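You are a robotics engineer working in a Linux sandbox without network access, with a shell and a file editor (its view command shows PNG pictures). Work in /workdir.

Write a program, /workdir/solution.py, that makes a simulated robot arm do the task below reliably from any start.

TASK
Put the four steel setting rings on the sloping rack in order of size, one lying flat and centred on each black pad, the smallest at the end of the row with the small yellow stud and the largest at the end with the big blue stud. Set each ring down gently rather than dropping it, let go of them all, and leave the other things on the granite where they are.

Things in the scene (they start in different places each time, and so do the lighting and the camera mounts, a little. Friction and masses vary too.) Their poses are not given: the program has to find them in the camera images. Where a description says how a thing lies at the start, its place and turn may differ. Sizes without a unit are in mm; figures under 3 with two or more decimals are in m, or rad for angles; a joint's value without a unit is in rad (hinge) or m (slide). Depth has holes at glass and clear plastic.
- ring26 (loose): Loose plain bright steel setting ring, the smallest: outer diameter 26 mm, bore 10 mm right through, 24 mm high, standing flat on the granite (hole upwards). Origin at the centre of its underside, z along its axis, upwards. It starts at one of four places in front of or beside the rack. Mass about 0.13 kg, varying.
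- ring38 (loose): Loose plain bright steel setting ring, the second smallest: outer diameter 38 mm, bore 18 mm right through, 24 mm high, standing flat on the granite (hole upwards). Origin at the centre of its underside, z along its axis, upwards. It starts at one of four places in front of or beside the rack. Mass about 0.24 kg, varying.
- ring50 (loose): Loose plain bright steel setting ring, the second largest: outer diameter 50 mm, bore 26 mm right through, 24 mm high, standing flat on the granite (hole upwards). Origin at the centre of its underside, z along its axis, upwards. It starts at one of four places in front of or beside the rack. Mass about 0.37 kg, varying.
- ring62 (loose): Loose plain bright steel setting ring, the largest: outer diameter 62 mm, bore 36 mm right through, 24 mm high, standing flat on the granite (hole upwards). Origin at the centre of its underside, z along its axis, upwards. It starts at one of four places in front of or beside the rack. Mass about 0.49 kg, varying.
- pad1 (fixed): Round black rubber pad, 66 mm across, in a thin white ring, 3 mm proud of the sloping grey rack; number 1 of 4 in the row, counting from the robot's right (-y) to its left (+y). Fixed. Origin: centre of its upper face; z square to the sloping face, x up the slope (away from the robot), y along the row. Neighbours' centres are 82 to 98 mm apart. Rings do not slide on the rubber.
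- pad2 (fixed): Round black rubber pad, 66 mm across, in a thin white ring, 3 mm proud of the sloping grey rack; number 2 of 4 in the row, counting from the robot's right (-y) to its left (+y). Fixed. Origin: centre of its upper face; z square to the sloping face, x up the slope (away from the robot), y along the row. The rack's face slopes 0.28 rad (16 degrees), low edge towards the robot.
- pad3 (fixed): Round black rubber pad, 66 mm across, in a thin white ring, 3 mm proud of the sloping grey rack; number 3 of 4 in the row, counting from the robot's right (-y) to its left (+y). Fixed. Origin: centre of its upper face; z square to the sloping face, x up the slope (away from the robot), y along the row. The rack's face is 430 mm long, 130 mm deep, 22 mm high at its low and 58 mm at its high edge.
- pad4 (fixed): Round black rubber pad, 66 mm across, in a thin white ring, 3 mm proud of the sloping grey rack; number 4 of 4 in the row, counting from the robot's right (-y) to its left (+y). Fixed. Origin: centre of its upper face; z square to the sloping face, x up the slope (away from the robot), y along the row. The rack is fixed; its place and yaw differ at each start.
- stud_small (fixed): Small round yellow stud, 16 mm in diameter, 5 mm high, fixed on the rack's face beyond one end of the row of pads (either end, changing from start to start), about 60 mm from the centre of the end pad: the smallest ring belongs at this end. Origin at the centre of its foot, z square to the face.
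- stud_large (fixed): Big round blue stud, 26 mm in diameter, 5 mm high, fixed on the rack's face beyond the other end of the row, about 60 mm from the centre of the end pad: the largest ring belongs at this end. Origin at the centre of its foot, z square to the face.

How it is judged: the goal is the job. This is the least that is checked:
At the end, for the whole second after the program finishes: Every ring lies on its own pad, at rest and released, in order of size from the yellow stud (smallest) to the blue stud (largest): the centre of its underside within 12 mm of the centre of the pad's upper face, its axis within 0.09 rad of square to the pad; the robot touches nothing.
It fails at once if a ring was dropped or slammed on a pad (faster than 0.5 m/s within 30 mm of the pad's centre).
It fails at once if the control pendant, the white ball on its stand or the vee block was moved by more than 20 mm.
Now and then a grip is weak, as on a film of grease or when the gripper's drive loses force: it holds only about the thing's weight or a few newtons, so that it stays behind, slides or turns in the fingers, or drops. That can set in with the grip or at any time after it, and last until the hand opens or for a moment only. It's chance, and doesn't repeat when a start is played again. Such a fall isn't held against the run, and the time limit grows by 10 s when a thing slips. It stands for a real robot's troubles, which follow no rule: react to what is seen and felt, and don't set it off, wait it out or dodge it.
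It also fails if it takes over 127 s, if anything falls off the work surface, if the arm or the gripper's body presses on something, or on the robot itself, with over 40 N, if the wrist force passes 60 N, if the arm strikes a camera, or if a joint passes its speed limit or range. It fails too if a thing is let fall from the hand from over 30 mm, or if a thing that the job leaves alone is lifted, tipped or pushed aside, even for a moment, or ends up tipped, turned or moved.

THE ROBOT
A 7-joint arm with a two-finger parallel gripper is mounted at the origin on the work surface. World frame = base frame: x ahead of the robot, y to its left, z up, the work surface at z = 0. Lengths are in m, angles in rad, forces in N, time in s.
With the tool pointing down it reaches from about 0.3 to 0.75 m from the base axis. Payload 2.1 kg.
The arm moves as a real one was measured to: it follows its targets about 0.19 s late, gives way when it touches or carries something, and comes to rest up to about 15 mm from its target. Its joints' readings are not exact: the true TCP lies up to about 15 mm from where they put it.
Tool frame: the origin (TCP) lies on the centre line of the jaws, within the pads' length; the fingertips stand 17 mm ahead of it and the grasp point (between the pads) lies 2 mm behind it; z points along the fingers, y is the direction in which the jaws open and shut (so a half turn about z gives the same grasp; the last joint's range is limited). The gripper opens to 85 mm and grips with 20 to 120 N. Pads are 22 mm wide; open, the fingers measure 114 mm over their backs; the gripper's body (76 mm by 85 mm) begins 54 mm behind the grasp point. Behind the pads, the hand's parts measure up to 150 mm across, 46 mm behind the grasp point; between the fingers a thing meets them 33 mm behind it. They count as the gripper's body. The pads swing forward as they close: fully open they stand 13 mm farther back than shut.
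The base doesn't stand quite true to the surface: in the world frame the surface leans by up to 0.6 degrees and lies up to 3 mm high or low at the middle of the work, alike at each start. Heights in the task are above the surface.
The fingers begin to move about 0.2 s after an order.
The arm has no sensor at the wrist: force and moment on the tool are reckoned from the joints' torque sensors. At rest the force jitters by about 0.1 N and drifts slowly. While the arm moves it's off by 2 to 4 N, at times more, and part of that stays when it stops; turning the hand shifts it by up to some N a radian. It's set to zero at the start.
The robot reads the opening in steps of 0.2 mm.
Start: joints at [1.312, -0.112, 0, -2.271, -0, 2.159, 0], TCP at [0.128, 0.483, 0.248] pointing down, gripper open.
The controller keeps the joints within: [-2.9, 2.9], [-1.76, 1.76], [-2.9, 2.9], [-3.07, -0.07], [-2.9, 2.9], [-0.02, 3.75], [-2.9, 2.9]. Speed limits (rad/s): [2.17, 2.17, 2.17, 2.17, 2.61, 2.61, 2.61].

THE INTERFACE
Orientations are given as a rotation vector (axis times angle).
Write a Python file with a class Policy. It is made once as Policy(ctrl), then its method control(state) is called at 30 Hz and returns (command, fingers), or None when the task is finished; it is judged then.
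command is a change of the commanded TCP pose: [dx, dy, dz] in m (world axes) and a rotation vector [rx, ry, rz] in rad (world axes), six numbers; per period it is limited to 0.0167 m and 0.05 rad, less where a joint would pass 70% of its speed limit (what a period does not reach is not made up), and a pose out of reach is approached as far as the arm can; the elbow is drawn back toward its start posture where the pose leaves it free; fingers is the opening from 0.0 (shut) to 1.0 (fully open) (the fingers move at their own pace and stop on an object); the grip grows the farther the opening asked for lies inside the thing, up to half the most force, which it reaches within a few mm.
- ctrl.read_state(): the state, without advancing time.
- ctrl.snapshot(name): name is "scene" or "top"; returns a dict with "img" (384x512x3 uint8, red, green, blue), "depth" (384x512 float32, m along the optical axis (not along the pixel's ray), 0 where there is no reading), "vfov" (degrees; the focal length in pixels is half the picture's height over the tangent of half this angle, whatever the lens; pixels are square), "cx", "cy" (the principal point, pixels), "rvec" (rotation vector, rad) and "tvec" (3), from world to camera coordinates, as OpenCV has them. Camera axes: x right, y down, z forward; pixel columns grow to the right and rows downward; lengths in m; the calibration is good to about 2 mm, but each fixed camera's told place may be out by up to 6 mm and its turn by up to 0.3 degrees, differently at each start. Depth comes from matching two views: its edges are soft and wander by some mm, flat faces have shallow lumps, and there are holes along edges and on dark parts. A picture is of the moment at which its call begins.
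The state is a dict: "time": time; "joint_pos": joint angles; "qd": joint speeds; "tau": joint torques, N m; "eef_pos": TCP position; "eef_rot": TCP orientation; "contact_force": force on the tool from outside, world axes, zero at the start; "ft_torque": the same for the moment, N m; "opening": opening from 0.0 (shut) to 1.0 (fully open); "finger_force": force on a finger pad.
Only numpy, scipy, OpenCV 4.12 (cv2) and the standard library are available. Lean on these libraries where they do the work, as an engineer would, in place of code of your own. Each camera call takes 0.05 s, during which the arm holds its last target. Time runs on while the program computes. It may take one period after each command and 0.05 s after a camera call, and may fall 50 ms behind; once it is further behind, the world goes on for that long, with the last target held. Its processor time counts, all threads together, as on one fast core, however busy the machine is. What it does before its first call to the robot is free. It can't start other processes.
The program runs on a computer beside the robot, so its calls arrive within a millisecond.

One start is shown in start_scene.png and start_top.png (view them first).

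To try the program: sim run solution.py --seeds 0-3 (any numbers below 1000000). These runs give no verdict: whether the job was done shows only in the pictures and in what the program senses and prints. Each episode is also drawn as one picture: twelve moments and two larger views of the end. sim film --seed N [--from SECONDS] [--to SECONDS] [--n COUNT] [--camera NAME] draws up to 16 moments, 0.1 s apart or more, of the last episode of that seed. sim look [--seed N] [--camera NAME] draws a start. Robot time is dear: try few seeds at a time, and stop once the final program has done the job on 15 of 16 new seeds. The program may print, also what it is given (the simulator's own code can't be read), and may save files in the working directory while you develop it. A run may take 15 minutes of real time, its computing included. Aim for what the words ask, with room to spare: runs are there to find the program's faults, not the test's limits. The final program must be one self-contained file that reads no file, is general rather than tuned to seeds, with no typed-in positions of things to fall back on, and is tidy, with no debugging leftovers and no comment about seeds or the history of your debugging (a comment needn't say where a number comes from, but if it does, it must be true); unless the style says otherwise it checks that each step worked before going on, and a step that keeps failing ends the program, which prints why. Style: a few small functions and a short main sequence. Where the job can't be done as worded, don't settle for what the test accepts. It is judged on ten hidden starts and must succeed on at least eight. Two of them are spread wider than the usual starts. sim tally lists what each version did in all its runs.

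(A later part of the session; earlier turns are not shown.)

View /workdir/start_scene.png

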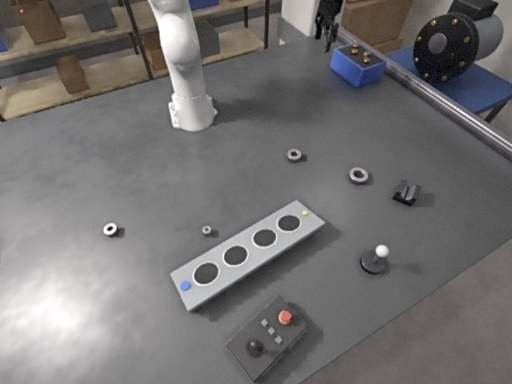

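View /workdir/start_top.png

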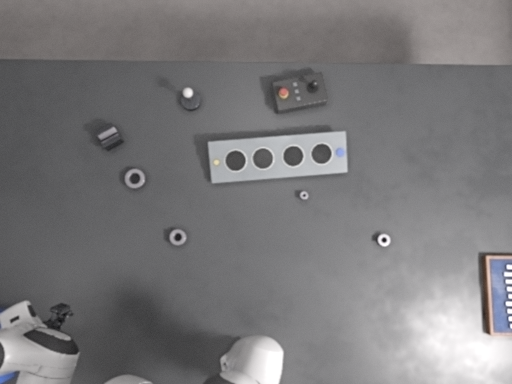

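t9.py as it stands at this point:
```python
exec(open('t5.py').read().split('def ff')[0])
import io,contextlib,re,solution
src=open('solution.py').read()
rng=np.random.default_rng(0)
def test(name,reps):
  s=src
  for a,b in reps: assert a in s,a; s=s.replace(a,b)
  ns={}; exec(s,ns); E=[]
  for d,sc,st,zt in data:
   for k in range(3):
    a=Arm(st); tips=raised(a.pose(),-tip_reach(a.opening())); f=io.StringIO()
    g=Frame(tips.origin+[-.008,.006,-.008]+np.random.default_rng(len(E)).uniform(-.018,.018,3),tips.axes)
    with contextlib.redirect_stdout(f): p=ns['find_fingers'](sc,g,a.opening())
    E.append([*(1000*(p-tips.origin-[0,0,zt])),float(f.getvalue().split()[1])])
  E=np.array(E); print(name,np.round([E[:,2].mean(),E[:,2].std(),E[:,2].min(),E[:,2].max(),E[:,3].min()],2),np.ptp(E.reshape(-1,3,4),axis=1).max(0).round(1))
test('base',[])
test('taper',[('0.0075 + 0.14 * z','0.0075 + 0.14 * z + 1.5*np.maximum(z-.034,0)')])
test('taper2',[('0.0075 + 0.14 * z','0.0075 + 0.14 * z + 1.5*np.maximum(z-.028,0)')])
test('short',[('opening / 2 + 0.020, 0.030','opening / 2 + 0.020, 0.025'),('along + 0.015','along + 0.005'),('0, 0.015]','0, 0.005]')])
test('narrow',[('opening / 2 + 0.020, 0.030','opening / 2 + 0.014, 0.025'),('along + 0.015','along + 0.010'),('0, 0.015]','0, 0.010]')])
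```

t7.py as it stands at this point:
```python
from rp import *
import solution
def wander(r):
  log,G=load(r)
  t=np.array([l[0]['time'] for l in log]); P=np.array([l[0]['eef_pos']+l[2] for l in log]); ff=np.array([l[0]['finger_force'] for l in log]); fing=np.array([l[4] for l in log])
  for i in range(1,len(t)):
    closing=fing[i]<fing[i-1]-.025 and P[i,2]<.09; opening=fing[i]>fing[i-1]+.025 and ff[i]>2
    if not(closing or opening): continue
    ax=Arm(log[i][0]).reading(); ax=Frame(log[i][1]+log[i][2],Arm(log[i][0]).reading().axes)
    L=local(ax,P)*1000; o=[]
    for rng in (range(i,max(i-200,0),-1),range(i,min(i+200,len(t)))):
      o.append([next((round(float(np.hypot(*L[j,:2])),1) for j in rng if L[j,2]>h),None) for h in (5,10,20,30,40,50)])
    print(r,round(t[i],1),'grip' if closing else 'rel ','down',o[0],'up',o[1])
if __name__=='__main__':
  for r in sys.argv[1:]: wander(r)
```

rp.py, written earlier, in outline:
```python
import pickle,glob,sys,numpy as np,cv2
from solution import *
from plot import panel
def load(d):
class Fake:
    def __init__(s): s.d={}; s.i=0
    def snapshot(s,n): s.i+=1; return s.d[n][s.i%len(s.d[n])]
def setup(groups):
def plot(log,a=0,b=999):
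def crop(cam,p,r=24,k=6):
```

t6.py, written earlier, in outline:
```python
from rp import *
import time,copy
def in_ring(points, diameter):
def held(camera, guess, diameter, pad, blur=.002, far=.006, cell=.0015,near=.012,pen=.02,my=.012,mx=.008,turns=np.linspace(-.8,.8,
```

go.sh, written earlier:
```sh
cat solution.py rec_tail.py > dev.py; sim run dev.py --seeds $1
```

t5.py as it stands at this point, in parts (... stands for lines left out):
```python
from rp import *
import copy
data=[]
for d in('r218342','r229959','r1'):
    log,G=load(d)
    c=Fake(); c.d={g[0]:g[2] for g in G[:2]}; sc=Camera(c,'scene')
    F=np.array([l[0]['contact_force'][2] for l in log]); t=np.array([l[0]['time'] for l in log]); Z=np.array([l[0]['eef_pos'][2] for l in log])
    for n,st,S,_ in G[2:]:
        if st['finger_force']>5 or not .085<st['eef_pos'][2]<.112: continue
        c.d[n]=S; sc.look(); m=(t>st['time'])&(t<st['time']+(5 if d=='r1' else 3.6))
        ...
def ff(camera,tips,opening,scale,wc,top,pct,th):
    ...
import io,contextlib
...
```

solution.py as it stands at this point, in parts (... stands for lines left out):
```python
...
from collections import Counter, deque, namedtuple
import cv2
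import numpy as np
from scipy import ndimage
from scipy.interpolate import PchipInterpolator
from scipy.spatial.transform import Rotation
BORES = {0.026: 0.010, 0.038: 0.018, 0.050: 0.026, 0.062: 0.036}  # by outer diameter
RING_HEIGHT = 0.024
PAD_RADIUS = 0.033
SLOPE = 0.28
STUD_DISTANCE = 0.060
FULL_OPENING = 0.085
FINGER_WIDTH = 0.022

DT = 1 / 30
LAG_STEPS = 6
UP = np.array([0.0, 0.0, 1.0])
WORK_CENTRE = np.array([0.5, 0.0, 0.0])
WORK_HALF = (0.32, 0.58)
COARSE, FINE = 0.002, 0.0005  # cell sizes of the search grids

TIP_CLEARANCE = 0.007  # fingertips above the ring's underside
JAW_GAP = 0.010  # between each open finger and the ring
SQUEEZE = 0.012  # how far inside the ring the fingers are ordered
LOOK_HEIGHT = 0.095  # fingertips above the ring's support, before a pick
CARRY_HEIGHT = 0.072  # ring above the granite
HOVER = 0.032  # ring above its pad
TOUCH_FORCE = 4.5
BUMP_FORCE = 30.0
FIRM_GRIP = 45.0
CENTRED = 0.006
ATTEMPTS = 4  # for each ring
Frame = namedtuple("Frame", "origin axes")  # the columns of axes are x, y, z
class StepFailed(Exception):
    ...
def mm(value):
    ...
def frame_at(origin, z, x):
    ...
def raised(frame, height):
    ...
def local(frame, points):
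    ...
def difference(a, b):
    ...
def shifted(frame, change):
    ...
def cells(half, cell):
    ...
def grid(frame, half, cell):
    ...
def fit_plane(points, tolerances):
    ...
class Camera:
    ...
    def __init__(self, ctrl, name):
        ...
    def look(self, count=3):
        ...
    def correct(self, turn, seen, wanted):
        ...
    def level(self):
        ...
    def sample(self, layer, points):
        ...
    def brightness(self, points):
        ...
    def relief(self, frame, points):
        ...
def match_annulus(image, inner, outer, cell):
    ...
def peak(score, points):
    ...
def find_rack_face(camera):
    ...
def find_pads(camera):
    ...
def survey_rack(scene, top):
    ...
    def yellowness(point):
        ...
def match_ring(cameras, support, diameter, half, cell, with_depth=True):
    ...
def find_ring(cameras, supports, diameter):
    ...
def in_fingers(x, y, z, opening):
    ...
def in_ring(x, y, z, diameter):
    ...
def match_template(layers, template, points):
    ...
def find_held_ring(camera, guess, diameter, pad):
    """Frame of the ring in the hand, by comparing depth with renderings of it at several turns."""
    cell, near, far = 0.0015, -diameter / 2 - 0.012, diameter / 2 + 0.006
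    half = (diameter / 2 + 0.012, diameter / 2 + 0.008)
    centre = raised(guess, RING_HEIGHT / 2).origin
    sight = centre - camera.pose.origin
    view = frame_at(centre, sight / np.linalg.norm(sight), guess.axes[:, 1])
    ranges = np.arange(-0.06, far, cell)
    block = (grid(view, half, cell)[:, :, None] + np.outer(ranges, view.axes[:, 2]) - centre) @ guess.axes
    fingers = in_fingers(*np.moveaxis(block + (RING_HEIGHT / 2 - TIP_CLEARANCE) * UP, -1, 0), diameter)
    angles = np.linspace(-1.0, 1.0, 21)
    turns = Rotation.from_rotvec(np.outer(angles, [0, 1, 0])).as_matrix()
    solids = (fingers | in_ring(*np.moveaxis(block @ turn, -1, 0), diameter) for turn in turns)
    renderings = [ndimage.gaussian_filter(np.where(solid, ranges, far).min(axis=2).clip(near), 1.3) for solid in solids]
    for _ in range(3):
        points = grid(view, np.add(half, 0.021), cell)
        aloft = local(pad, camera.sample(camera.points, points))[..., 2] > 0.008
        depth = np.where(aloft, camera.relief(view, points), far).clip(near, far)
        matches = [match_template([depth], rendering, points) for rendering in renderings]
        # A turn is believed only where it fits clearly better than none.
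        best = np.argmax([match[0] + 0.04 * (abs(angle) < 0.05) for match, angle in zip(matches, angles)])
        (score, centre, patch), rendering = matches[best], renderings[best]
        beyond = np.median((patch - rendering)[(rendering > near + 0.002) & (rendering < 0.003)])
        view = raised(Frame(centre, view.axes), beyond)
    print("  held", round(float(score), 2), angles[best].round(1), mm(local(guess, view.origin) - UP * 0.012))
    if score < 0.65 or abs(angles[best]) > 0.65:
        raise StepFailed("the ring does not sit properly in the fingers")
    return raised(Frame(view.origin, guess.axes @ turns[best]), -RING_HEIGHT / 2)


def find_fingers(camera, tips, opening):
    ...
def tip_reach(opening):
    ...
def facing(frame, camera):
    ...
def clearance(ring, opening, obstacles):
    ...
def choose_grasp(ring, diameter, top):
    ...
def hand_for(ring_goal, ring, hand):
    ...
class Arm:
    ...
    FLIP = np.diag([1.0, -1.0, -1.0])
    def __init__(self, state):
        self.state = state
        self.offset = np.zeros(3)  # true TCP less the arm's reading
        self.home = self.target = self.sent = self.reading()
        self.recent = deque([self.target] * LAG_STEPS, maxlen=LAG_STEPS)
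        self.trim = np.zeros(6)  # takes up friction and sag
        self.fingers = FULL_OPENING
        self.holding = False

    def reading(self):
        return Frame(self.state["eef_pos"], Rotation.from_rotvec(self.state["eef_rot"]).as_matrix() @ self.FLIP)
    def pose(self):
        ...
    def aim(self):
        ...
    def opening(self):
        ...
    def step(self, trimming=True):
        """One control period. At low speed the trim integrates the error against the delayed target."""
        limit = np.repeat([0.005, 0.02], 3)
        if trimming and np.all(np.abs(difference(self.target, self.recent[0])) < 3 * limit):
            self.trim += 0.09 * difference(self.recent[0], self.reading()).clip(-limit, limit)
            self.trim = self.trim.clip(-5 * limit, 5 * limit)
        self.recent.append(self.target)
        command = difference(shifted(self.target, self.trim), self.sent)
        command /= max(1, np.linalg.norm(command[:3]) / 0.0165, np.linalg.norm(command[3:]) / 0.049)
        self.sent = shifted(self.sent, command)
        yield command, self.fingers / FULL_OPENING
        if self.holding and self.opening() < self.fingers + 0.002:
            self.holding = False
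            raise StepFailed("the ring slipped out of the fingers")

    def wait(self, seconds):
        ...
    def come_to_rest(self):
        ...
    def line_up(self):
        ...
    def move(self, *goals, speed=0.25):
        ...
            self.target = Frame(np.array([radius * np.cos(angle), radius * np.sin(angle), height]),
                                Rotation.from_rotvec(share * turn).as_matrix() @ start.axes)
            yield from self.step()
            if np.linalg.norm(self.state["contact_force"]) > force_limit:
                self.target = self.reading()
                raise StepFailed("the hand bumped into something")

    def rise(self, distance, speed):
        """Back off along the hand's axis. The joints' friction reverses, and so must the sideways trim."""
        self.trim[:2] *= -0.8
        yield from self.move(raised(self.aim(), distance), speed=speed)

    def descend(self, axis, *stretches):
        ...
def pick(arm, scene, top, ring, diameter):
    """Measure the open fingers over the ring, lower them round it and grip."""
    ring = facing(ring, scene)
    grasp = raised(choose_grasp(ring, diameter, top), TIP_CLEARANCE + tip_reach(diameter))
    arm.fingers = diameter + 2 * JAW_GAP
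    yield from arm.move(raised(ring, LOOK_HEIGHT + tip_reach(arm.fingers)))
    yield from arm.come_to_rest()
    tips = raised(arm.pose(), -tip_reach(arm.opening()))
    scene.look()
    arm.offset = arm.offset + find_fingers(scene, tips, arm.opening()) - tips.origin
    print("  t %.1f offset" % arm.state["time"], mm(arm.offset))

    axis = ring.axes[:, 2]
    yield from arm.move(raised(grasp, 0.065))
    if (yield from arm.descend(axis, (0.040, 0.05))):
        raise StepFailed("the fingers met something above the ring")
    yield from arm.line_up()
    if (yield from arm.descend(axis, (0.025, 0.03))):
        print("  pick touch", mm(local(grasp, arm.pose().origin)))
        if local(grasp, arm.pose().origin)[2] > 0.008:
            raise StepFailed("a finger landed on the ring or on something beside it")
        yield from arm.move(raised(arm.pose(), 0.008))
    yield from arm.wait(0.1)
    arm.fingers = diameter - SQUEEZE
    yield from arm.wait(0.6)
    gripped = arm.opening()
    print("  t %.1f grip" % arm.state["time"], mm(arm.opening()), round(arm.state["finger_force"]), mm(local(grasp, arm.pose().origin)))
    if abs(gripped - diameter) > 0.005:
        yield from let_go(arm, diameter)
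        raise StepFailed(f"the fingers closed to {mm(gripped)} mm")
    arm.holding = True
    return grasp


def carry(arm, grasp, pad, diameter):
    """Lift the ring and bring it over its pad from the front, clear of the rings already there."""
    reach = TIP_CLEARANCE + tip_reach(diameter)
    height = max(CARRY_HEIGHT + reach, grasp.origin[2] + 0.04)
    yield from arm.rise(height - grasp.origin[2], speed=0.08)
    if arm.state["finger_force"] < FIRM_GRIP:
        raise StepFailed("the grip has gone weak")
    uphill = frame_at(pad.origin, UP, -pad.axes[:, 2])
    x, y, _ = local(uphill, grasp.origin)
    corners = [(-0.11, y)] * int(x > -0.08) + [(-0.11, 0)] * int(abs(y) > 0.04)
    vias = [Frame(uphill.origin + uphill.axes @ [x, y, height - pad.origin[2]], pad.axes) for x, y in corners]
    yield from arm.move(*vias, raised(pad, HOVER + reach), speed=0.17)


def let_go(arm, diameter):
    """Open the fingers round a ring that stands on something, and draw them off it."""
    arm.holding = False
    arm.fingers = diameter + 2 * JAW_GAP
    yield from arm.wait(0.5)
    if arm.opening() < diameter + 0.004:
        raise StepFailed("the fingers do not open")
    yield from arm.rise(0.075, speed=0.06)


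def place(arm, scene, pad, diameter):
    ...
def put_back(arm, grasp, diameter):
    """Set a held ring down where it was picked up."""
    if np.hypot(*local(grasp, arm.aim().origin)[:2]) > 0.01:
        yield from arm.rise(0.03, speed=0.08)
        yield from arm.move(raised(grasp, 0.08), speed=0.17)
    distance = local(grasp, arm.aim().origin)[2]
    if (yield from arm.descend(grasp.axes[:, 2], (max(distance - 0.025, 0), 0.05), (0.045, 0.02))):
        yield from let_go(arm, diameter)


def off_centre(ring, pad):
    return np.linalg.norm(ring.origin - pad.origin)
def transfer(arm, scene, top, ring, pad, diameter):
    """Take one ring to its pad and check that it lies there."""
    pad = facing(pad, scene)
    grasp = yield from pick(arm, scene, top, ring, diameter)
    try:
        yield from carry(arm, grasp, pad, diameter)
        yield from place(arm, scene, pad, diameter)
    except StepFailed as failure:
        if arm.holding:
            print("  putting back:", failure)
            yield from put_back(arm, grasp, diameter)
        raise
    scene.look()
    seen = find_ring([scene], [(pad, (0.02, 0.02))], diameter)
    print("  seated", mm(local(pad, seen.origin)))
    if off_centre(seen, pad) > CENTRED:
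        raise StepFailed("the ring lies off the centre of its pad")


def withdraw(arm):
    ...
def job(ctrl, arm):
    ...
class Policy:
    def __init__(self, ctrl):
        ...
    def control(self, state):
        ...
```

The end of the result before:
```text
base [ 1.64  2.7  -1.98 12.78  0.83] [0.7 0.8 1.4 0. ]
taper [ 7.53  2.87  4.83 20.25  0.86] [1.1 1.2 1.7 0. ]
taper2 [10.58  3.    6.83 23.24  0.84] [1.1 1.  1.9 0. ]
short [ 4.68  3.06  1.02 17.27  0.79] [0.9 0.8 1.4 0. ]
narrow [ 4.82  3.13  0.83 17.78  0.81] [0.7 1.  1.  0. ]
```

```bash
cd /workdir; echo "seed 3's calibration recording was overwritten by the later job run (no touch truth); drop it"; sed -i "s/for d in('r218342','r229959','r1')/for d in('r229959','r1')/" t5.py; OMP_NUM_THREADS=1 python3 t9.py; time sh go.sh 2-3,5-6 2>&1 | grep -v "find\|fingers 0"
```

```text
seed 3's calibration recording was overwritten by the later job run (no touch truth); drop it
base [ 1.13  1.53 -2.21  4.24  0.82] [0.6 0.8 1.3 0. ]
taper [ 7.02  1.37  4.74 10.24  0.86] [1.  1.1 2.3 0. ]
taper2 [10.01  1.68  6.41 13.44  0.84] [0.9 1.  1.  0. ]
short [4.14 1.77 0.82 8.67 0.79] [0.9 0.8 1.2 0. ]
narrow [4.27 1.57 0.74 7.67 0.81] [0.9 0.9 1.1 0. ]
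seed 2: ran (66.66 s, 1.72 s of it while the program computed)
  peaks (forces smoothed over 0.04 s; joint_speed as a share of its limit): {'wrist_N': 9.5, 'joint_speed': 0.6}
  printed:
    rec /workdir/data/r210077
    t 0.0 {0.026: [-189.2, 15.3, 9.5], 0.038: [-151.9, 173.4, -1.2], 0.05: [-167.6, 294.0, 3.3], 0.062: [11.4, -446.3, -48.2]}
    ring 26.0 [443. -52.   0.] [622.5 -97.1  43.1]
      clearance 20.0 0.0
      t 4.7 offset [-9.2  9.  -8.9]
      t 7.7 grip 23.2 60 [ 1.3  0.6 -1.1]
      held 0.95 0.0 [-1.2  1.5 -1.2]
      t 12.1 place True [ 1.2 -0.1  0.1] 61
      seated [ 4.   0.5 -0. ]
    ring 38.0 [521.5 185.5   0. ] [637.   -9.3  43.1]
      clearance 20.0 0.01
      t 15.6 offset [-9.7  9.5 -8.9]
      t 18.6 grip 35.3 60 [ 0.5  1.4 -1. ]
      held 0.96 0.0 [-0.4 -0.  -0.4]
      t 23.9 place True [ 1.2 -0.3  0.3] 61
      seated [6.5 1.  0. ]
    FAULT 25.8 38.0 mm ring: the ring lies off the centre of its pad.
    t 30.1 {0.026: [2.0, -0.3, -0.0], 0.038: [3.5, -0.3, 0.0], 0.05: [-167.6, 294.0, 3.3], 0.062: [11.9, -446.2, -48.3]}
    ring 50.0 [539.5 395.    0. ] [651.5  78.5  43.1]
      clearance 20.0 0.01
      t 34.9 offset [-10.9   7.7  -9.9]
      t 37.9 grip 48.1 63 [ 0.1  1.7 -0.4]
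      held 0.95 0.0 [-1.3  1.5 -1.2]
      t 43.8 place True [-0.4 -0.2 -1.1] 63
      seated [ 4.5  0.5 -0. ]
    ring 62.0 [ 618. -277.    0.] [666.1 167.3  43.1]
      clearance 20.0 0.0
      t 47.7 offset [-5.4 13.8 -9.9]
      t 50.6 grip 59.2 69 [ 1.2 -2.1 -0.1]
      held 0.9 0.0 [ 1.2 -7.5 -1. ]
      t 58.1 place True [ 0.4 -0.3 -0.7] 69
      seated [ 2.5  0.5 -0. ]
    t 64.4 {0.026: [2.0, -0.3, -0.0], 0.038: [3.5, -0.3, 0.0], 0.05: [1.5, -0.8, 0.0], 0.062: [-0.0, -0.3, -0.0]}
    All four rings lie on their pads.
seed 3: ran (82.41 s, 2.33 s of it while the program computed)
  peaks (forces smoothed over 0.04 s; joint_speed as a share of its limit): {'wrist_N': 12.86, 'joint_speed': 0.51}
  printed:
    rec /workdir/data/r218342
    t 0.0 {0.062: [-31.9, 459.7, -36.1], 0.05: [-194.4, 100.8, 10.9], 0.038: [-59.0, -525.8, -27.8], 0.026: [-137.3, -209.0, -5.0]}
    ring 62.0 [570.5 385.5   0. ] [608.1 -73.1  43.5]
      clearance 20.0 0.02
      t 5.5 offset [-11.1   4.8 -12.9]
      t 8.4 grip 58.5 72 [-0.   1.9 -0.6]
      held 0.85 0.0 [ 3.8  3.  -2.6]
      t 16.7 place True [ 0.2 -0.1 -2. ] 72
      seated [2. 1. 0.]
    ring 50.0 [411.5 108.5   0. ] [604.9  14.8  43.2]
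      clearance 20.0 0.02
      t 20.9 offset [-9.3  4.9 -9.9]
      t 24.4 grip 48.1 63 [ 1.1  1.1 -1.7]
      held 0.95 0.0 [-1.3  1.5 -1.2]
      t 29.5 place True [ 0.5  0.3 -0.2] 63
      seated [3.5 1.  0. ]
    ring 38.0 [ 572.  -419.5    0. ] [601.5 107.7  43. ]
      clearance 20.0 0.02
      t 33.6 offset [-0.   9.1 -9.7]
      t 36.6 grip 35.3 61 [ 0.6 -1.6 -0.4]
      held 0.96 0.0 [-4.9 -9.   5.7]
      t 44.7 place True [0.1 0.8 2.1] 61
      seated [ 4.   2.5 -0. ]
    ring 26.0 [475.5 -16.    0. ] [598.2 197.7  42.7]
      clearance 20.0 0.0
      t 47.8 offset [-7.   6.9 -8.7]
      t 51.1 grip 23.8 59 [ 0.4  0.3 -1.9]
      putting back: the grip has gone weak
    FAULT 56.4 26.0 mm ring: the grip has gone weak.
    t 60.4 {0.062: [-0.6, 0.0, -0.4], 0.05: [1.5, -0.5, -0.1], 0.038: [2.5, 0.5, 0.1], 0.026: [-135.9, -210.5, -5.4]}
    ring 26.0 [477.  -17.5   0. ] [598.2 197.7  42.7]
      clearance 20.0 0.0
      t 65.0 offset [-7.9  6.1 -9.7]
      t 68.0 grip 23.2 60 [-1.4 -0.  -1.3]
      held 0.93 0.0 [ 0.8 -3.   0.7]
      t 74.0 place True [0.3 0.3 1.4] 60
      seated [4. 1. 0.]
    t 80.2 {0.062: [-0.6, 0.0, -0.4], 0.05: [1.5, -0.5, -0.1], 0.038: [2.5, 0.5, 0.1], 0.026: [2.6, -1.0, 0.4]}
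    All four rings lie on their pads.
seed 5: ran (87.48 s, 2.44 s of it while the program computed)
  peaks (forces smoothed over 0.04 s; joint_speed as a share of its limit): {'wrist_N': 11.41, 'joint_speed': 0.54}
  printed:
    rec /workdir/data/r233996
    t 0.0 {0.062: [-142.8, 418.0, -4.3], 0.05: [-238.4, -96.7, 23.2], 0.038: [-137.9, -487.1, -5.4], 0.026: [-175.4, -119.8, 5.4]}
    ring 62.0 [548. 311.   0.] [ 649.  -116.8   43.6]
      clearance 20.0 0.02
      t 5.0 offset [-12.2   5.1  -9.7]
      t 8.0 grip 58.7 71 [ 0.6  1.9 -0.4]
      held 0.77 0.0 [ 4.7  1.5 -3.7]
      t 14.6 place True [ 0.2  0.1 -1.8] 72
      seated [-0.   1.5  0. ]
    ring 50.0 [414.5 -99.    0. ] [657.2 -22.2  43.6]
      clearance 20.0 0.02
      t 17.9 offset [-6.7  4.6 -5.8]
      t 21.3 grip 47.2 64 [ 1.4 -0.  -2. ]
    FAULT 22.0 50.0 mm ring: the ring slipped out of the fingers.
    t 26.3 {0.062: [-2.5, 1.3, -0.1], 0.05: [-235.8, -91.9, 22.5], 0.038: [-137.9, -487.1, -5.4], 0.026: [-175.4, -119.8, 5.4]}
    ring 50.0 [417.5 -94.5   0. ] [657.2 -22.2  43.6]
      clearance 20.0 0.0
      t 30.8 offset [-7.1  3.7 -5.7]
      t 33.8 grip 47.2 65 [ 0.7  0.2 -1. ]
      held 0.89 0.0 [-1.5 -0.  -1.7]
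      t 38.8 place True [ 0.1  0.1 -0.8] 65
      seated [2.5 0.5 0. ]
    ring 38.0 [ 493. -408.    0.] [663.9  66.6  43.3]
      clearance 20.0 0.01
      t 42.8 offset [-1.3  6.7 -8.7]
      t 45.8 grip 35.3 48 [ 0.4 -1.3 -0.9]
    FAULT 46.5 38.0 mm ring: the ring slipped out of the fingers.
    t 51.7 {0.062: [-2.5, 1.3, -0.1], 0.05: [1.2, 0.3, -0.0], 0.038: [-131.1, -475.5, -7.3], 0.026: [-175.4, -119.8, 5.4]}
    ring 38.0 [ 501. -397.    0.] [663.9  66.6  43.3]
      clearance 20.0 0.73
      t 57.7 offset [-1.4  6.7 -8.7]
      t 61.1 grip 35.1 62 [-0.4 -0.4 -0.6]
      held 0.96 0.0 [-5.6 -6.   2.8]
      t 67.9 place True [ 0.7 -0.7  0.6] 62
      seated [ 2.  -0.5 -0. ]
    ring 26.0 [492.  47.   0.] [671.4 152.3  43.3]
      clearance 20.0 0.02
      t 70.9 offset [-10.2   5.3  -9.7]
      t 74.2 grip 23.8 59 [ 0.4  0.4 -1.9]
      held 0.94 0.0 [-0.3 -0.  -0.3]
      t 78.9 place True [0.  0.3 0.5] 60
      seated [ 2.  0. -0.]
    t 85.2 {0.062: [-2.5, 1.3, -0.1], 0.05: [1.2, 0.3, -0.0], 0.038: [0.3, -1.3, 0.0], 0.026: [0.5, -0.3, 0.1]}
    All four rings lie on their pads.
seed 6: ran (60.84 s, 1.54 s of it while the program computed)
  peaks (forces smoothed over 0.04 s; joint_speed as a share of its limit): {'wrist_N': 13.93, 'joint_speed': 0.54}
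  printed:
    rec /workdir/data/r247623
    t 0.0 {0.026: [-200.4, 662.1, 12.8], 0.038: [-199.1, -246.7, 12.4], 0.05: [-142.6, 108.5, -4.1], 0.062: [-228.3, -184.8, 20.6]}
    ring 26.0 [479.5 481.    0. ] [ 645.2 -189.3   43.1]
      clearance 20.0 0.01
      t 5.3 offset [-12.    7.6 -12.8]
      t 8.3 grip 23.2 60 [-0.2  1.6 -0.9]
      held 0.94 0.0 [ 5.9  1.5 -0.1]
      t 16.1 place True [-0.4 -1.2  1.5] 61
      seated [-2.  -0.5 -0. ]
    ring 38.0 [ 443. -341.    0.] [ 648.8 -103.4   43.1]
      clearance 20.0 0.02
      t 19.3 offset [-0.1  8.8 -8.7]
      t 22.7 grip 35.3 61 [ 0.7 -1.5 -1.6]
      held 0.96 0.0 [-3.6 -1.5  2.7]
      t 28.5 place True [0.6 0.1 0.6] 61
      seated [-0. -1.  0.]
    ring 50.0 [523. 107.   0.] [653.8  -7.5  43.3]
      clearance 20.0 0.01
      t 31.8 offset [-8.4  7.8 -8.7]
      t 35.1 grip 48.1 63 [ 1.2  1.2 -1.1]
      held 0.92 0.0 [ 0.6 -0.  -1.6]
      t 39.9 place True [ 1.1  0.4 -0.2] 63
      seated [ 1.  0. -0.]
    ring 62.0 [424. -98.   0.] [657.3  76.4  43.3]
      clearance 20.0 0.02
      t 43.2 offset [-5.7  8.1 -6.7]
      t 46.6 grip 59.6 68 [ 2.  -0.2 -1.4]
      held 0.76 0.0 [-0.3 -1.5 -4.7]
      t 52.5 place True [-0.1 -0.3 -4.1] 68
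      seated [-1.5 -2.   0. ]
    t 58.6 {0.026: [-2.0, 0.0, 0.1], 0.038: [-0.7, -1.0, 0.0], 0.05: [0.2, -0.0, -0.0], 0.062: [-3.5, -1.0, -0.1]}
    All four rings lie on their pads.
seed 2 drawn, picture: /workdir/pics/film_20_2.png
seed 3 drawn, picture: /workdir/pics/film_20_3.png
seed 5 drawn, picture: /workdir/pics/film_20_5.png
seed 6 drawn, picture: /workdir/pics/film_20_6.png
4 run

real	2m4.716s
user	0m0.034s
sys	0m0.008s
```

```bash
cd /workdir; python3 t7.py r233996 r247623
cat > t10.py <<'E'
from rp import *
for r in sys.argv[1:]:
  log,_=load(r); on=None; seg=[]
  for l in log:
    f=l[0]['finger_force']; t=l[0]['time']
    if on is None and f>40: on=t; seg=[]
    if on is not None:
      seg.append((t,f,l[0]['eef_pos'][2],l[4]))
      if f==0:
        a=np.array(seg); w=a[(a[:,1]<48)&(a[:,3]<a[0,3]+.005)]
        if len(w): print(r,'grip %.1f-%.1f weak from +%.2f to +%.2f, median %.0f N, z end %.0f'%(on,t,w[0,0]-on,w[-1,0]-on,np.median(w[:,1]),1000*w[-1,2]))
        on=None
E
python3 t10.py r224500 r254286 r210077 r218342 r233996 r247623
cat > t11.py <<'E'
from t6 import *
T=[]
for sc,g,d,p in getdata(sys.argv[1:]):
    if d==.062:
        r,turn,s,im=held(sc,g,d,p,pen=.06); print(s.round(2))
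        T.append(np.vstack([crop(sc,g.origin+[0,0,.015],22,6),cv2.resize(cv2.applyColorMap(np.clip((im+.043)/.08*255,0,255).astype(np.uint8),cv2.COLORMAP_TURBO),(264,560))]))
sheet(T)
E
python3 t11.py r224500 r254286 r210077 r218342 r233996 r247623
```

View /workdir/pics/d.png

```text
r233996 7.4 grip down [0.1, 0.4, 0.6, 0.8, 0.9, 0.9] up [1.1, 1.8, 2.5, 3.3, 3.6, 3.4]
r233996 14.7 rel  down [0.4, 1.6, 1.4, 7.8, 24.9, None] up [4.3, 5.1, 6.2, 6.9, 7.3, 7.4]
r233996 20.7 grip down [1.0, 0.7, 1.0, 3.0, 2.7, 2.9] up [4.4, 5.0, 6.8, 8.1, 9.1, 10.0]
r233996 33.2 grip down [2.1, 2.2, 1.6, 1.4, 1.5, 0.6] up [4.4, 5.1, 7.2, 8.3, 9.3, 9.6]
r233996 38.9 rel  down [0.6, 0.2, 0.8, 14.4, 35.4, 64.6] up [3.8, 4.9, 6.3, 6.9, 7.3, 7.3]
r233996 45.2 grip down [1.1, 1.3, 1.7, 2.1, 1.6, 2.4] up [10.9, 11.5, 12.4, 12.9, 13.2, 13.4]
r233996 60.5 grip down [1.1, 0.9, 0.7, 0.5, 0.5, 0.8] up [12.0, 12.3, 12.6, 12.8, 13.1, 13.2]
r233996 68.0 rel  down [1.1, 1.6, 0.6, 6.0, 25.7, 54.1] up [4.2, 5.9, 7.0, 7.8, 8.1, 8.1]
r233996 73.6 grip down [0.7, 1.1, 1.7, 4.7, 6.8, 8.3] up [6.3, 7.2, 8.4, 9.1, 9.5, 9.6]
r233996 79.0 rel  down [0.5, 0.6, 0.8, 4.4, 25.6, 55.3] up [5.4, 6.8, 8.9, 9.6, 9.9, 9.7]
r247623 7.7 grip down [1.5, 1.8, 1.4, 0.4, 1.6, 2.7] up [2.4, 3.6, 4.4, 4.9, 5.2, 5.2]
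r247623 16.2 rel  down [1.7, 1.2, 0.9, 2.8, 5.7, 25.1] up [4.8, 6.0, 7.3, 7.9, 8.2, 8.1]
r247623 22.1 grip down [0.9, 1.0, 0.8, 4.4, 4.4, 4.7] up [7.0, 7.5, 7.9, 8.3, 8.7, 8.8]
r247623 28.6 rel  down [0.9, 0.3, 3.6, 6.7, 18.5, 33.1] up [2.2, 3.9, 5.5, 6.5, 6.9, 6.9]
r247623 34.5 grip down [0.2, 0.3, 1.3, 6.2, 8.3, 9.5] up [3.2, 3.4, 4.0, 4.5, 4.9, 5.2]
r247623 40.0 rel  down [1.3, 3.7, 6.9, 17.1, 32.8, 131.5] up [2.0, 3.5, 4.6, 5.4, 5.8, 5.9]
r247623 46.0 grip down [1.0, 0.8, 0.9, 3.0, 2.8, 3.1] up [3.3, 3.6, 4.5, 5.1, 5.6, 6.2]
r247623 52.6 rel  down [0.6, 0.4, 1.0, 19.0, 45.4, 75.1] up [3.4, 4.3, 5.5, 6.2, 6.6, 6.8]
r224500 grip 8.2-14.3 weak from +0.27 to +5.74, median 19 N, z end 72
r224500 grip 45.3-53.5 weak from +0.00 to +0.00, median 40 N, z end 24
r254286 grip 20.7-21.5 weak from +0.27 to +0.83, median 6 N, z end 52
r254286 grip 33.8-41.7 weak from +0.00 to +0.00, median 43 N, z end 32
r218342 grip 50.9-54.9 weak from +0.30 to +3.77, median 34 N, z end 29
r233996 grip 21.0-21.9 weak from +0.27 to +0.90, median 15 N, z end 49
r233996 grip 45.5-46.4 weak from +0.27 to +0.90, median 21 N, z end 56
r247623 grip 46.3-52.8 weak from +0.00 to +0.00, median 44 N, z end 23
[0.72 0.76 0.81 0.85 0.86 0.81 0.75 0.71 0.69]
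[0.74 0.79 0.86 0.89 0.88 0.83 0.76 0.7  0.67]
[0.73 0.78 0.84 0.89 0.9  0.87 0.81 0.75 0.72]
[0.72 0.77 0.81 0.85 0.86 0.81 0.77 0.72 0.72]
[0.72 0.77 0.8  0.8  0.78 0.74 0.7  0.67 0.66]
[0.72 0.76 0.8  0.8  0.77 0.72 0.67 0.64 0.63]
```

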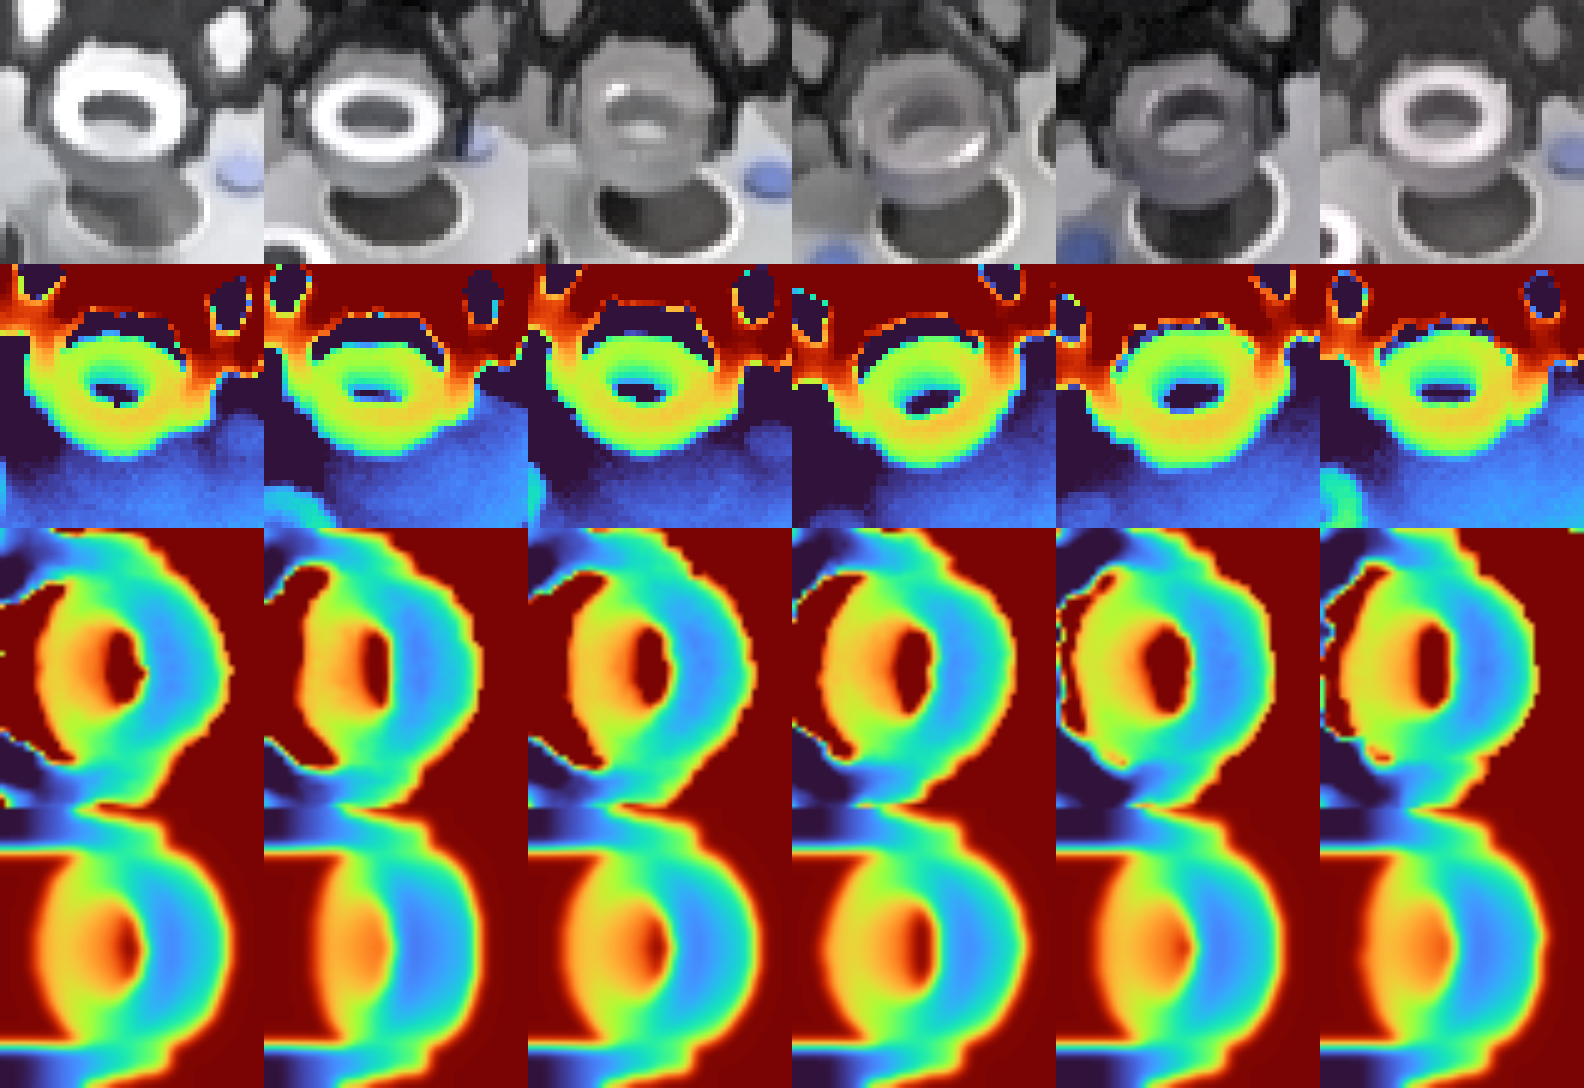

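```bash
cd /workdir; cat > t12.py <<'E'
from rp import *
DH=[(0,.333,0),(0,0,-1),(0,.316,1),(.0825,0,1),(-.0825,.384,-1),(0,0,1),(.088,0,1)]
def jac(q,tcp):
    Rm=np.eye(3);p=np.zeros(3);J=[]
    for (a,d,al),th in zip(DH,q):
        p=p+a*Rm[:,0]; Rm=Rm@Rotation.from_euler('XZ',[al*np.pi/2,th]).as_matrix(); p=p+d*Rm[:,2]
        J.append(np.r_[np.cross(Rm[:,2],tcp-p),Rm[:,2]])
    return np.array(J).T
for r in sys.argv[1:]:
  log,_=load(r); A=[];Y=[];T=[]
  Q=np.array([l[0]['joint_pos'] for l in log]); QD=np.array([l[0]['qd'] for l in log]); Tg=np.array([l[1] for l in log])
  for i in range(8,len(log)-1):
    st=log[i][0]; J=jac(st['joint_pos'],st['eef_pos']); v=(Tg[i-5]-Tg[i-7])*15; v0=(Tg[i]-Tg[i-2])*15
    if abs(QD[i,[1,3]]).min()>.015 and np.linalg.norm(v)<.07 and np.linalg.norm(v-v0)<.012 and st['finger_force']<1:
      e=Tg[i-6]+log[i-6][3][:3]-st['eef_pos']
      A.append(np.c_[J[:3]*np.tanh(QD[i]/.01),np.eye(3)]); Y.append(e)
      u=st['eef_pos']*[1,1,0]; u/=np.linalg.norm(u)
      T.append([st['time'],*mm(st['eef_pos']),v[2]*1000,1000*e@u,1000*e@np.cross(UP,u),1000*e[2],*(QD[i]*100)])
  A=np.vstack(A);Y=np.concatenate(Y); k=np.linalg.lstsq(A,Y,rcond=1e-3)[0]
  print(r,len(Y),mm(k),mm(Y.reshape(-1,3).std(0)),mm((Y-A@k).reshape(-1,3).std(0)))
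np.set_printoptions(linewidth=200,suppress=True,precision=1); print(np.array(T)[::7])
E
python3 t12.py r224500 r254286 r210077 r247623 r233996
```

```text
r224500 261 [ 5.1 15.7  1.3 11.5 28.2 24.8 -0.  -0.   1.1  2.1] [7.5 4.1 4. ] [3.4 2.1 3.5]
r254286 360 [ 0.1 14.8  0.2 16.5 14.1 15.7 -0.   0.2  1.2  3.5] [7.1 4.4 3.3] [3.3 3.2 3.1]
r210077 279 [ 2.1 25.5  2.1 36.8 42.   7.8  0.  -8.1  0.8 -1.1] [4.  7.3 1.5] [1.8 2.6 2.7]
r247623 210 [ 3.2 15.7  3.2 14.5 15.9 22.3  0.  -2.9 -0.3  3.2] [7.5 5.2 3.6] [3.5 4.  3.2]
r233996 246 [ 7.2 19.4  8.7 16.  34.1 26.6  0.  -6.2 -0.4  2.6] [8.2 5.3 3.7] [3.8 2.7 2.7]
[[   4.   543.3  301.5  100.5   -3.    10.6    6.7   -0.8  -11.1    4.6    9.1    5.3    0.2    2.2   10.8]
 [   5.9  559.8  304.8   92.3  -50.    10.2   -0.4   -2.6   -7.    10.7    6.6    5.    -3.6    7.    -0. ]
 [  17.6  427.9 -103.1  113.1    0.   -17.4   -6.6    7.3    0.   -18.3   -0.2  -18.7   -1.5   -1.    -0. ]
 [  19.5  417.6 -104.1   48.6    0.     0.8   -3.2   -1.6   -0.1    7.1    0.1    2.    -0.     3.8    0. ]
 [  20.9  420.7 -103.6   24.4    0.     0.5   -1.2   -1.4    0.     3.3   -0.     2.    -0.     0.9    0.1]
 [  33.4  423.4  -97.8   26.5    0.     0.7   -1.4   -2.5   -3.8    5.6    3.7    2.6    0.1    2.2   -0.1]
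 [  42.8  490.  -407.5  117.5    0.    -1.2   -6.9    1.3   -0.3    1.5    0.9    2.3   -1.9   -1.1   -2.2]
 [  43.7  490.  -412.1   90.1  -50.     4.7   -9.7   -2.3   -0.8   11.8    0.1    5.5    0.     8.1   -1.8]
 [  50.7  136.8  485.1  256.3    0.   -10.9    8.8    4.3   18.3   -3.1  -17.9   -3.3   -0.     0.1    1.4]
 [  70.9  493.4   36.6  119.     0.   -14.3    3.6    6.2   -0.3   -5.8    2.    -4.9    0.4    0.     0. ]
 [  72.3  496.2   41.9   70.   -50.     2.6    2.4   -3.    -1.    15.5    1.     3.7    0.1   12.5   -0. ]
 [  81.2  656.4  147.9  150.1   25.4  -15.4    3.9    6.3    0.2   -2.4    1.1   -2.1    0.    -3.2   -0.1]]
```

```bash
cd /workdir; cat > t13.py <<'E'
from rp import *
np.set_printoptions(linewidth=200,suppress=True,precision=1)
for r in sys.argv[1:]:
  log,G=load(r)
  t=np.array([l[0]['time'] for l in log]); P=np.array([l[0]['eef_pos'] for l in log]); ff=np.array([l[0]['finger_force'] for l in log]); fing=np.array([l[4] for l in log])
  C=np.array([l[1]+l[3][:3] for l in log])
  for i in range(1,len(t)):
    closing=fing[i]<fing[i-1]-.025 and P[i,2]<.09; opening=fing[i]>fing[i-1]+.025 and ff[i]>2
    if not(closing or opening): continue
    u=P[i]*[1,1,0]; u/=np.linalg.norm(u); B=np.array([u,np.cross(UP,u),UP])
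    ax=Arm(log[i][0]).reading()
    j=next(j for j in range(i,len(t)) if P[j,2]>P[i,2]+.025)
    def e(j):
        dr=(Rotation.from_rotvec(log[j-6][3][3:]).as_matrix()@ax.axes)@Arm(log[j][0]).reading().axes.T
        return np.r_[B@(C[j-6]-P[j]),B[1]@Rotation.from_matrix(dr).as_rotvec()]*1000
    d=P[j]-P[i]; d-=ax.axes[:,2]*(d@ax.axes[:,2])
    print('grip' if closing else 'rel ',mm(P[i]).round(),round(fing[i],3),'down',e(i-8),'up',e(j),'diff',e(j)-e(i-8),'wander',1000*(B@d)[:2])
E
python3 t13.py r224500 r254286 r210077 r247623 r233996
```

```text
grip [ 448. -185.   36.] 0.014 down [  5.8   0.6  -2.6 -11.7] up [-3.9 -2.9 16.9  1.2] diff [-9.7 -3.5 19.5 12.9] wander [8.2 2.8]
rel  [617. -84.  72.] 0.046 down [  8.6  -0.4  -3.1 -21.8] up [-12.3   1.8  10.9   4.6] diff [-20.9   2.2  14.1  26.3] wander [ 8.2 -0.3]
grip [467.  43.  32.] 0.026 down [ 6.6  0.7 -3.4 -9.3] up [-2.6  0.6 18.5 -2.2] diff [-9.2 -0.1 21.9  7.1] wander [ 8.4 -0.5]
rel  [633.   8.  72.] 0.058 down [  9.4  -0.9   3.7 -25. ] up [-10.7   2.1   7.2   9.7] diff [-20.1   2.9   3.5  34.7] wander [ 9.2 -2.4]
grip [530. 348.  34.] 0.038 down [  4.7   3.9  -1.7 -16.9] up [-1.9  4.7 21.5 -2.7] diff [-6.6  0.8 23.2 14.2] wander [ 4.4 -0.9]
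rel  [650.  86.  74.] 0.07 down [ 11.1   0.6   7.2 -27.8] up [-10.6   1.4   6.5  11.6] diff [-21.7   0.9  -0.6  39.4] wander [ 9.  -0.1]
grip [ 439. -316.   28.] 0.05 down [ 6.8 -3.1 -3.2 -8.2] up [-1.7 -3.6 22.2 -1. ] diff [-8.5 -0.5 25.4  7.2] wander [7.3 0.6]
rel  [668. 181.  69.] 0.082 down [ 12.8   2.9   5.9 -32.3] up [-12.    3.6  10.4  14.5] diff [-24.8   0.8   4.5  46.9] wander [ 9.4 -1.4]
grip [484. -20.  33.] 0.014 down [  6.2   1.   -3.1 -11.2] up [-3.3 -2.2 17.6 -0.2] diff [-9.5 -3.2 20.8 11. ] wander [9.1 2.5]
rel  [697.  -4.  73.] 0.046 down [  9.4   1.6   2.9 -23.8] up [-10.9  -1.    6.7  12.2] diff [-20.3  -2.6   3.7  36. ] wander [10.4  0.6]
grip [608. 392.  36.] 0.026 down [  8.9   0.8  -1.7 -17.7] up [-2.8  4.8 13.8  8. ] diff [-11.7   4.   15.5  25.7] wander [ 9.9 -1. ]
grip [609. 393.  35.] 0.026 down [  8.9  -0.9  -1.4 -17.9] up [-1.8  1.1 18.   4.7] diff [-10.8   2.   19.4  22.6] wander [ 9.2 -1. ]
rel  [683.  83.  74.] 0.058 down [ 10.4   0.    4.9 -25.7] up [-10.7  -0.1   6.5  12.3] diff [-21.1  -0.2   1.6  38. ] wander [ 9.7 -0.3]
grip [440. 118.  29.] 0.038 down [  6.8   0.   -3.4 -10.3] up [-0.9  0.5 21.2 -8. ] diff [-7.6  0.5 24.6  2.3] wander [ 6.9 -0.4]
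rel  [667. 177.  72.] 0.07 down [ 11.5  -0.6   7.1 -30.5] up [-10.7  -1.6   7.1  10.7] diff [-22.2  -1.    0.1  41.2] wander [ 8.6 -1. ]
grip [ 442. -289.   28.] 0.05 down [ 6.6 -2.2 -3.4 -7.8] up [-2.1 -3.1 21.4 -0.5] diff [-8.7 -0.9 24.7  7.3] wander [7.5 1.4]
rel  [651. 266.  70.] 0.082 down [ 12.4   3.6   8.4 -31.3] up [-10.7   2.9   7.   13.1] diff [-23.   -0.7  -1.4  44.5] wander [ 9.  -1.9]
grip [453. -61.  35.] 0.014 down [  5.9   0.9  -2.4 -11.5] up [-9.2 -2.1 16.8 -3.5] diff [-15.1  -3.   19.2   8. ] wander [3.  1.1]
rel  [ 627. -107.   77.] 0.046 down [  8.7   0.8   2.1 -20.4] up [-16.2   1.3  11.    9.2] diff [-24.9   0.5   8.9  29.6] wander [ 3.6 -0.7]
grip [531. 176.  34.] 0.026 down [  5.    4.   -2.1 -14.1] up [-10.8   3.6  18.   -0.9] diff [-15.9  -0.3  20.1  13.1] wander [ 5.5 -6.9]
rel  [642. -19.  75.] 0.058 down [  6.4  -0.3   2.4 -24.4] up [-16.3   0.3  11.    8.1] diff [-22.7   0.6   8.5  32.5] wander [5.7 1.7]
grip [551. 387.  34.] 0.038 down [  7.1   1.9  -1.3 -17.8] up [-12.8   1.5  19.8   1.1] diff [-19.9  -0.4  21.1  18.9] wander [ 5.7 -2.8]
rel  [656.  70.  73.] 0.07 down [  5.9   1.2   5.9 -19.9] up [-17.8   2.6  11.3  15.9] diff [-23.7   1.5   5.4  35.8] wander [ 6.5 -2.1]
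grip [ 623. -292.   31.] 0.05 down [  4.3  -5.6  -1.7 -13.6] up [-11.7  -5.   21.3   4.4] diff [-16.    0.6  23.   18. ] wander [ 6.5 11.1]
rel  [671. 160.  72.] 0.082 down [  7.1   0.1   8.5 -27.1] up [-18.8   1.5  10.9  13.5] diff [-25.9   1.4   2.4  40.6] wander [5.7 1.8]
grip [492. 474.  39.] 0.014 down [  6.8   0.3  -1.4 -18.5] up [-11.6   0.2  15.4   4.1] diff [-18.4  -0.2  16.8  22.6] wander [ 3.6 -0.4]
rel  [ 644. -199.   78.] 0.046 down [  7.4  -2.7   1.8 -14.8] up [-16.1  -4.7  10.5  16.4] diff [-23.5  -2.1   8.7  31.2] wander [5.9 5.6]
grip [ 442. -350.   33.] 0.026 down [ 5.7 -4.3 -3.  -8.2] up [-11.   -3.1  17.9   4.1] diff [-16.7   1.2  21.   12.3] wander [5.9 6.7]
rel  [ 648. -112.   73.] 0.058 down [  7.2  -0.6   2.7 -23. ] up [-16.2  -1.4  10.6  11.6] diff [-23.5  -0.8   7.8  34.6] wander [5.6 0.7]
grip [531.  99.  31.] 0.038 down [  4.1  -1.2  -2.7 -12.6] up [-8.7  0.  21.4 -4.3] diff [-12.8   1.2  24.1   8.3] wander [4.5 1.2]
rel  [657. -15.  74.] 0.07 down [  8.4   0.9   7.3 -28.7] up [-18.7   1.   11.3   9.5] diff [-27.1   0.1   4.1  38.2] wander [ 3.5 -0.7]
grip [ 429. -106.   27.] 0.05 down [ 0.8 -2.3 -3.7 -7.5] up [ -5.6  -1.3  23.3 -10.7] diff [-6.4  1.1 27.1 -3.1] wander [4.3 3.7]
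rel  [659.  70.  68.] 0.082 down [  7.1   1.   10.1 -33.6] up [-18.8   2.6  11.2  11.1] diff [-25.9   1.6   1.1  44.6] wander [ 5.6 -1.7]
grip [560. 306.  31.] 0.05 down [  8.5  -0.6  -1.7 -16.3] up [-11.2   0.1  23.2  -3.4] diff [-19.7   0.7  24.8  12.8] wander [3.2 0.7]
rel  [ 651. -122.   72.] 0.082 down [  8.3  -2.6   9.6 -32.4] up [-19.2  -4.4  11.1  11.8] diff [-27.5  -1.8   1.4  44.1] wander [4.7 3.8]
grip [ 420. -104.   29.] 0.038 down [ 0.2 -1.3 -3.8 -7.1] up [-9.1 -0.  16.5 -0.4] diff [-9.4  1.3 20.3  6.8] wander [8.9 1.2]
grip [423. -98.  29.] 0.038 down [ -0.3  -1.3  -2.7 -11.1] up [-6.9 -4.  21.5 -9.8] diff [-6.6 -2.6 24.1  1.2] wander [8.6 4.6]
rel  [660. -26.  71.] 0.07 down [  5.6  -1.    7.9 -30.4] up [-19.2  -1.1  11.5   9.5] diff [-24.7  -0.    3.5  39.9] wander [5.9 0.8]
grip [ 494. -416.   34.] 0.026 down [  1.2  -7.   -2.1 -12.9] up [-9.2 -5.8 15.8  8.3] diff [-10.4   1.2  17.9  21.2] wander [ 6.5 11. ]
grip [ 501. -403.   34.] 0.026 down [  2.8  -7.7  -1.9 -14.3] up [-7.7 -6.8 18.9  2.7] diff [-10.4   0.9  20.8  17. ] wander [ 6.4 12.1]
rel  [668.  61.  74.] 0.058 down [  4.7   0.5   5.2 -26.7] up [-18.9   0.5  11.5   9. ] diff [-23.6  -0.1   6.4  35.7] wander [6.9 1.1]
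grip [503.  42.  36.] 0.014 down [ -0.1   2.4  -2.9 -11.4] up [-8.5  1.8 17.8 -0.3] diff [-8.4 -0.6 20.6 11.2] wander [ 7.8 -3.4]
rel  [675. 148.  77.] 0.046 down [  4.2   0.6   3.2 -25.6] up [-18.8   3.4  11.1   8.7] diff [-23.    2.8   7.9  34.2] wander [ 8.3 -2. ]
```

```bash
cd /workdir; python3 - <<'E'
s=open('solution.py').read()
def rep(a,b):
    global s
    assert s.count(a)==1,a
    s=s.replace(a,b)
rep('''        """Back off along the hand's axis. The joints' friction reverses, and so must the sideways trim."""
        self.trim[:2] *= -0.8
        yield from self.move(raised(self.aim(), distance), speed=speed)
''','''        """Back off along the hand's axis. The joints' friction reverses, so the trim is set ahead for it."""
        outward = frame_at(self.target.origin, UP, self.target.origin)
        for _ in range(5):
            self.trim[:3] += outward.axes @ FRICTION_REVERSAL / 5
            yield from self.step(trimming=False)
        yield from self.move(raised(self.aim(), distance), speed=0.06)
''')
rep('def rise(self, distance, speed)','def rise(self, distance)')
rep('''    yield from arm.rise(height - grasp.origin[2], speed=0.08)
    if arm.state["finger_force"] < FIRM_GRIP:
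        raise StepFailed("the grip has gone weak")
''','''    arm.least_grip = FIRM_GRIP
    yield from arm.rise(height - grasp.origin[2])
    arm.least_grip = 0
''')
rep('arm.rise(0.075, speed=0.06)','arm.rise(0.075)')
rep('arm.rise(0.03, speed=0.08)','arm.rise(0.03)')
rep('''        self.holding = False

''','''        self.holding = False
        self.least_grip = 0

''')
rep('''        if self.holding and self.opening() < self.fingers + 0.002:
''','''        if self.holding and self.state["finger_force"] < self.least_grip:
            self.least_grip = 0
            raise StepFailed("the grip has gone weak")
        if self.holding and self.opening() < self.fingers + 0.002:
''')
rep('LAG_STEPS = 6\n','LAG_STEPS = 6\nFRICTION_REVERSAL = np.array([-0.018, 0.0, 0.008])  # outward, sideways, up\n')
rep('''        if trimming and np.all(np.abs(difference(self.target, self.recent[0])) < 3 * limit):
''','''        if np.any(np.abs(difference(self.target, self.recent[0])) > 4 * limit):
            self.trim[:2] *= 0.95
        elif trimming:
''')
rep('self.trim.clip(-5 * limit, 5 * limit)','self.trim.clip(-6 * limit, 6 * limit)')
rep('raised(grasp, 0.065))','raised(grasp, 0.080))')
rep('(0.040, 0.05)','(0.055, 0.055)')
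rep('''    if np.hypot(*local(grasp, arm.aim().origin)[:2]) > 0.01:
        yield from arm.rise(0.03)
        yield from arm.move(raised(grasp, 0.08), speed=0.17)
    distance = local(grasp, arm.aim().origin)[2]
    if (yield from arm.descend(grasp.axes[:, 2], (max(distance - 0.025, 0), 0.05), (0.045, 0.02))):
        yield from let_go(arm, diameter)
''','''    if np.hypot(*local(grasp, arm.aim().origin)[:2]) > 0.01:
        yield from arm.move(raised(arm.aim(), 0.03), speed=0.06)
        yield from arm.move(raised(grasp, 0.08), speed=0.17)
    yield from arm.wait(0.2)
    height = local(grasp, arm.aim().origin)[2]
    if height > 0.001:
        yield from arm.descend(grasp.axes[:, 2], (max(height - 0.02, 0), 0.05), (min(height, 0.02), 0.02))
    yield from arm.move(arm.aim())
    yield from let_go(arm, diameter)
''')
# mask the knuckles
rep('''    renderings = [''','''    below_knuckles = block[..., 2] < 0.028
    renderings = [''')
rep('np.where(solid, ranges, far)','np.where(solid & below_knuckles, ranges, far)')
rep('''        aloft = local(pad, camera.sample(camera.points, points))[..., 2] > 0.008
''','''        seen = camera.sample(camera.points, points)
        aloft = (local(pad, seen)[..., 2] > 0.008) & ((seen - view.origin) @ guess.axes[:, 2] < 0.028)
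''')
rep('''    if off_centre(seen, pad) > CENTRED:''','''    if off_centre(seen, pad) > 1.5 * CENTRED:''')
open('solution.py','w').write(s)
E
python3 -c "
from t6 import *
for sc,g,d,p in getdata(('r224500','r254286','r210077','r218342','r233996','r247623')):
    print(mm(d),end=''); find_held_ring(sc,g,d,p)
" | sort
```

```text
26.0  held 0.59 0.0 [-0.3  0.1 -5.2]
38.0  held 0.72 0.0 [-0.9  1.5 -3.2]
50.0  held 0.81 0.0 [-0.4  1.5 -2.5]
62.0  held 0.89 0.0 [ 0.8 -6.  -1.3]
Traceback (most recent call last):
  File "<string>", line 4, in <module>
    print(mm(d),end=''); find_held_ring(sc,g,d,p)
                         ~~~~~~~~~~~~~~^^^^^^^^^^
  File "/workdir/solution.py", line 293, in find_held_ring
    raise StepFailed("the ring does not sit properly in the fingers")
solution.StepFailed: the ring does not sit properly in the fingers
```

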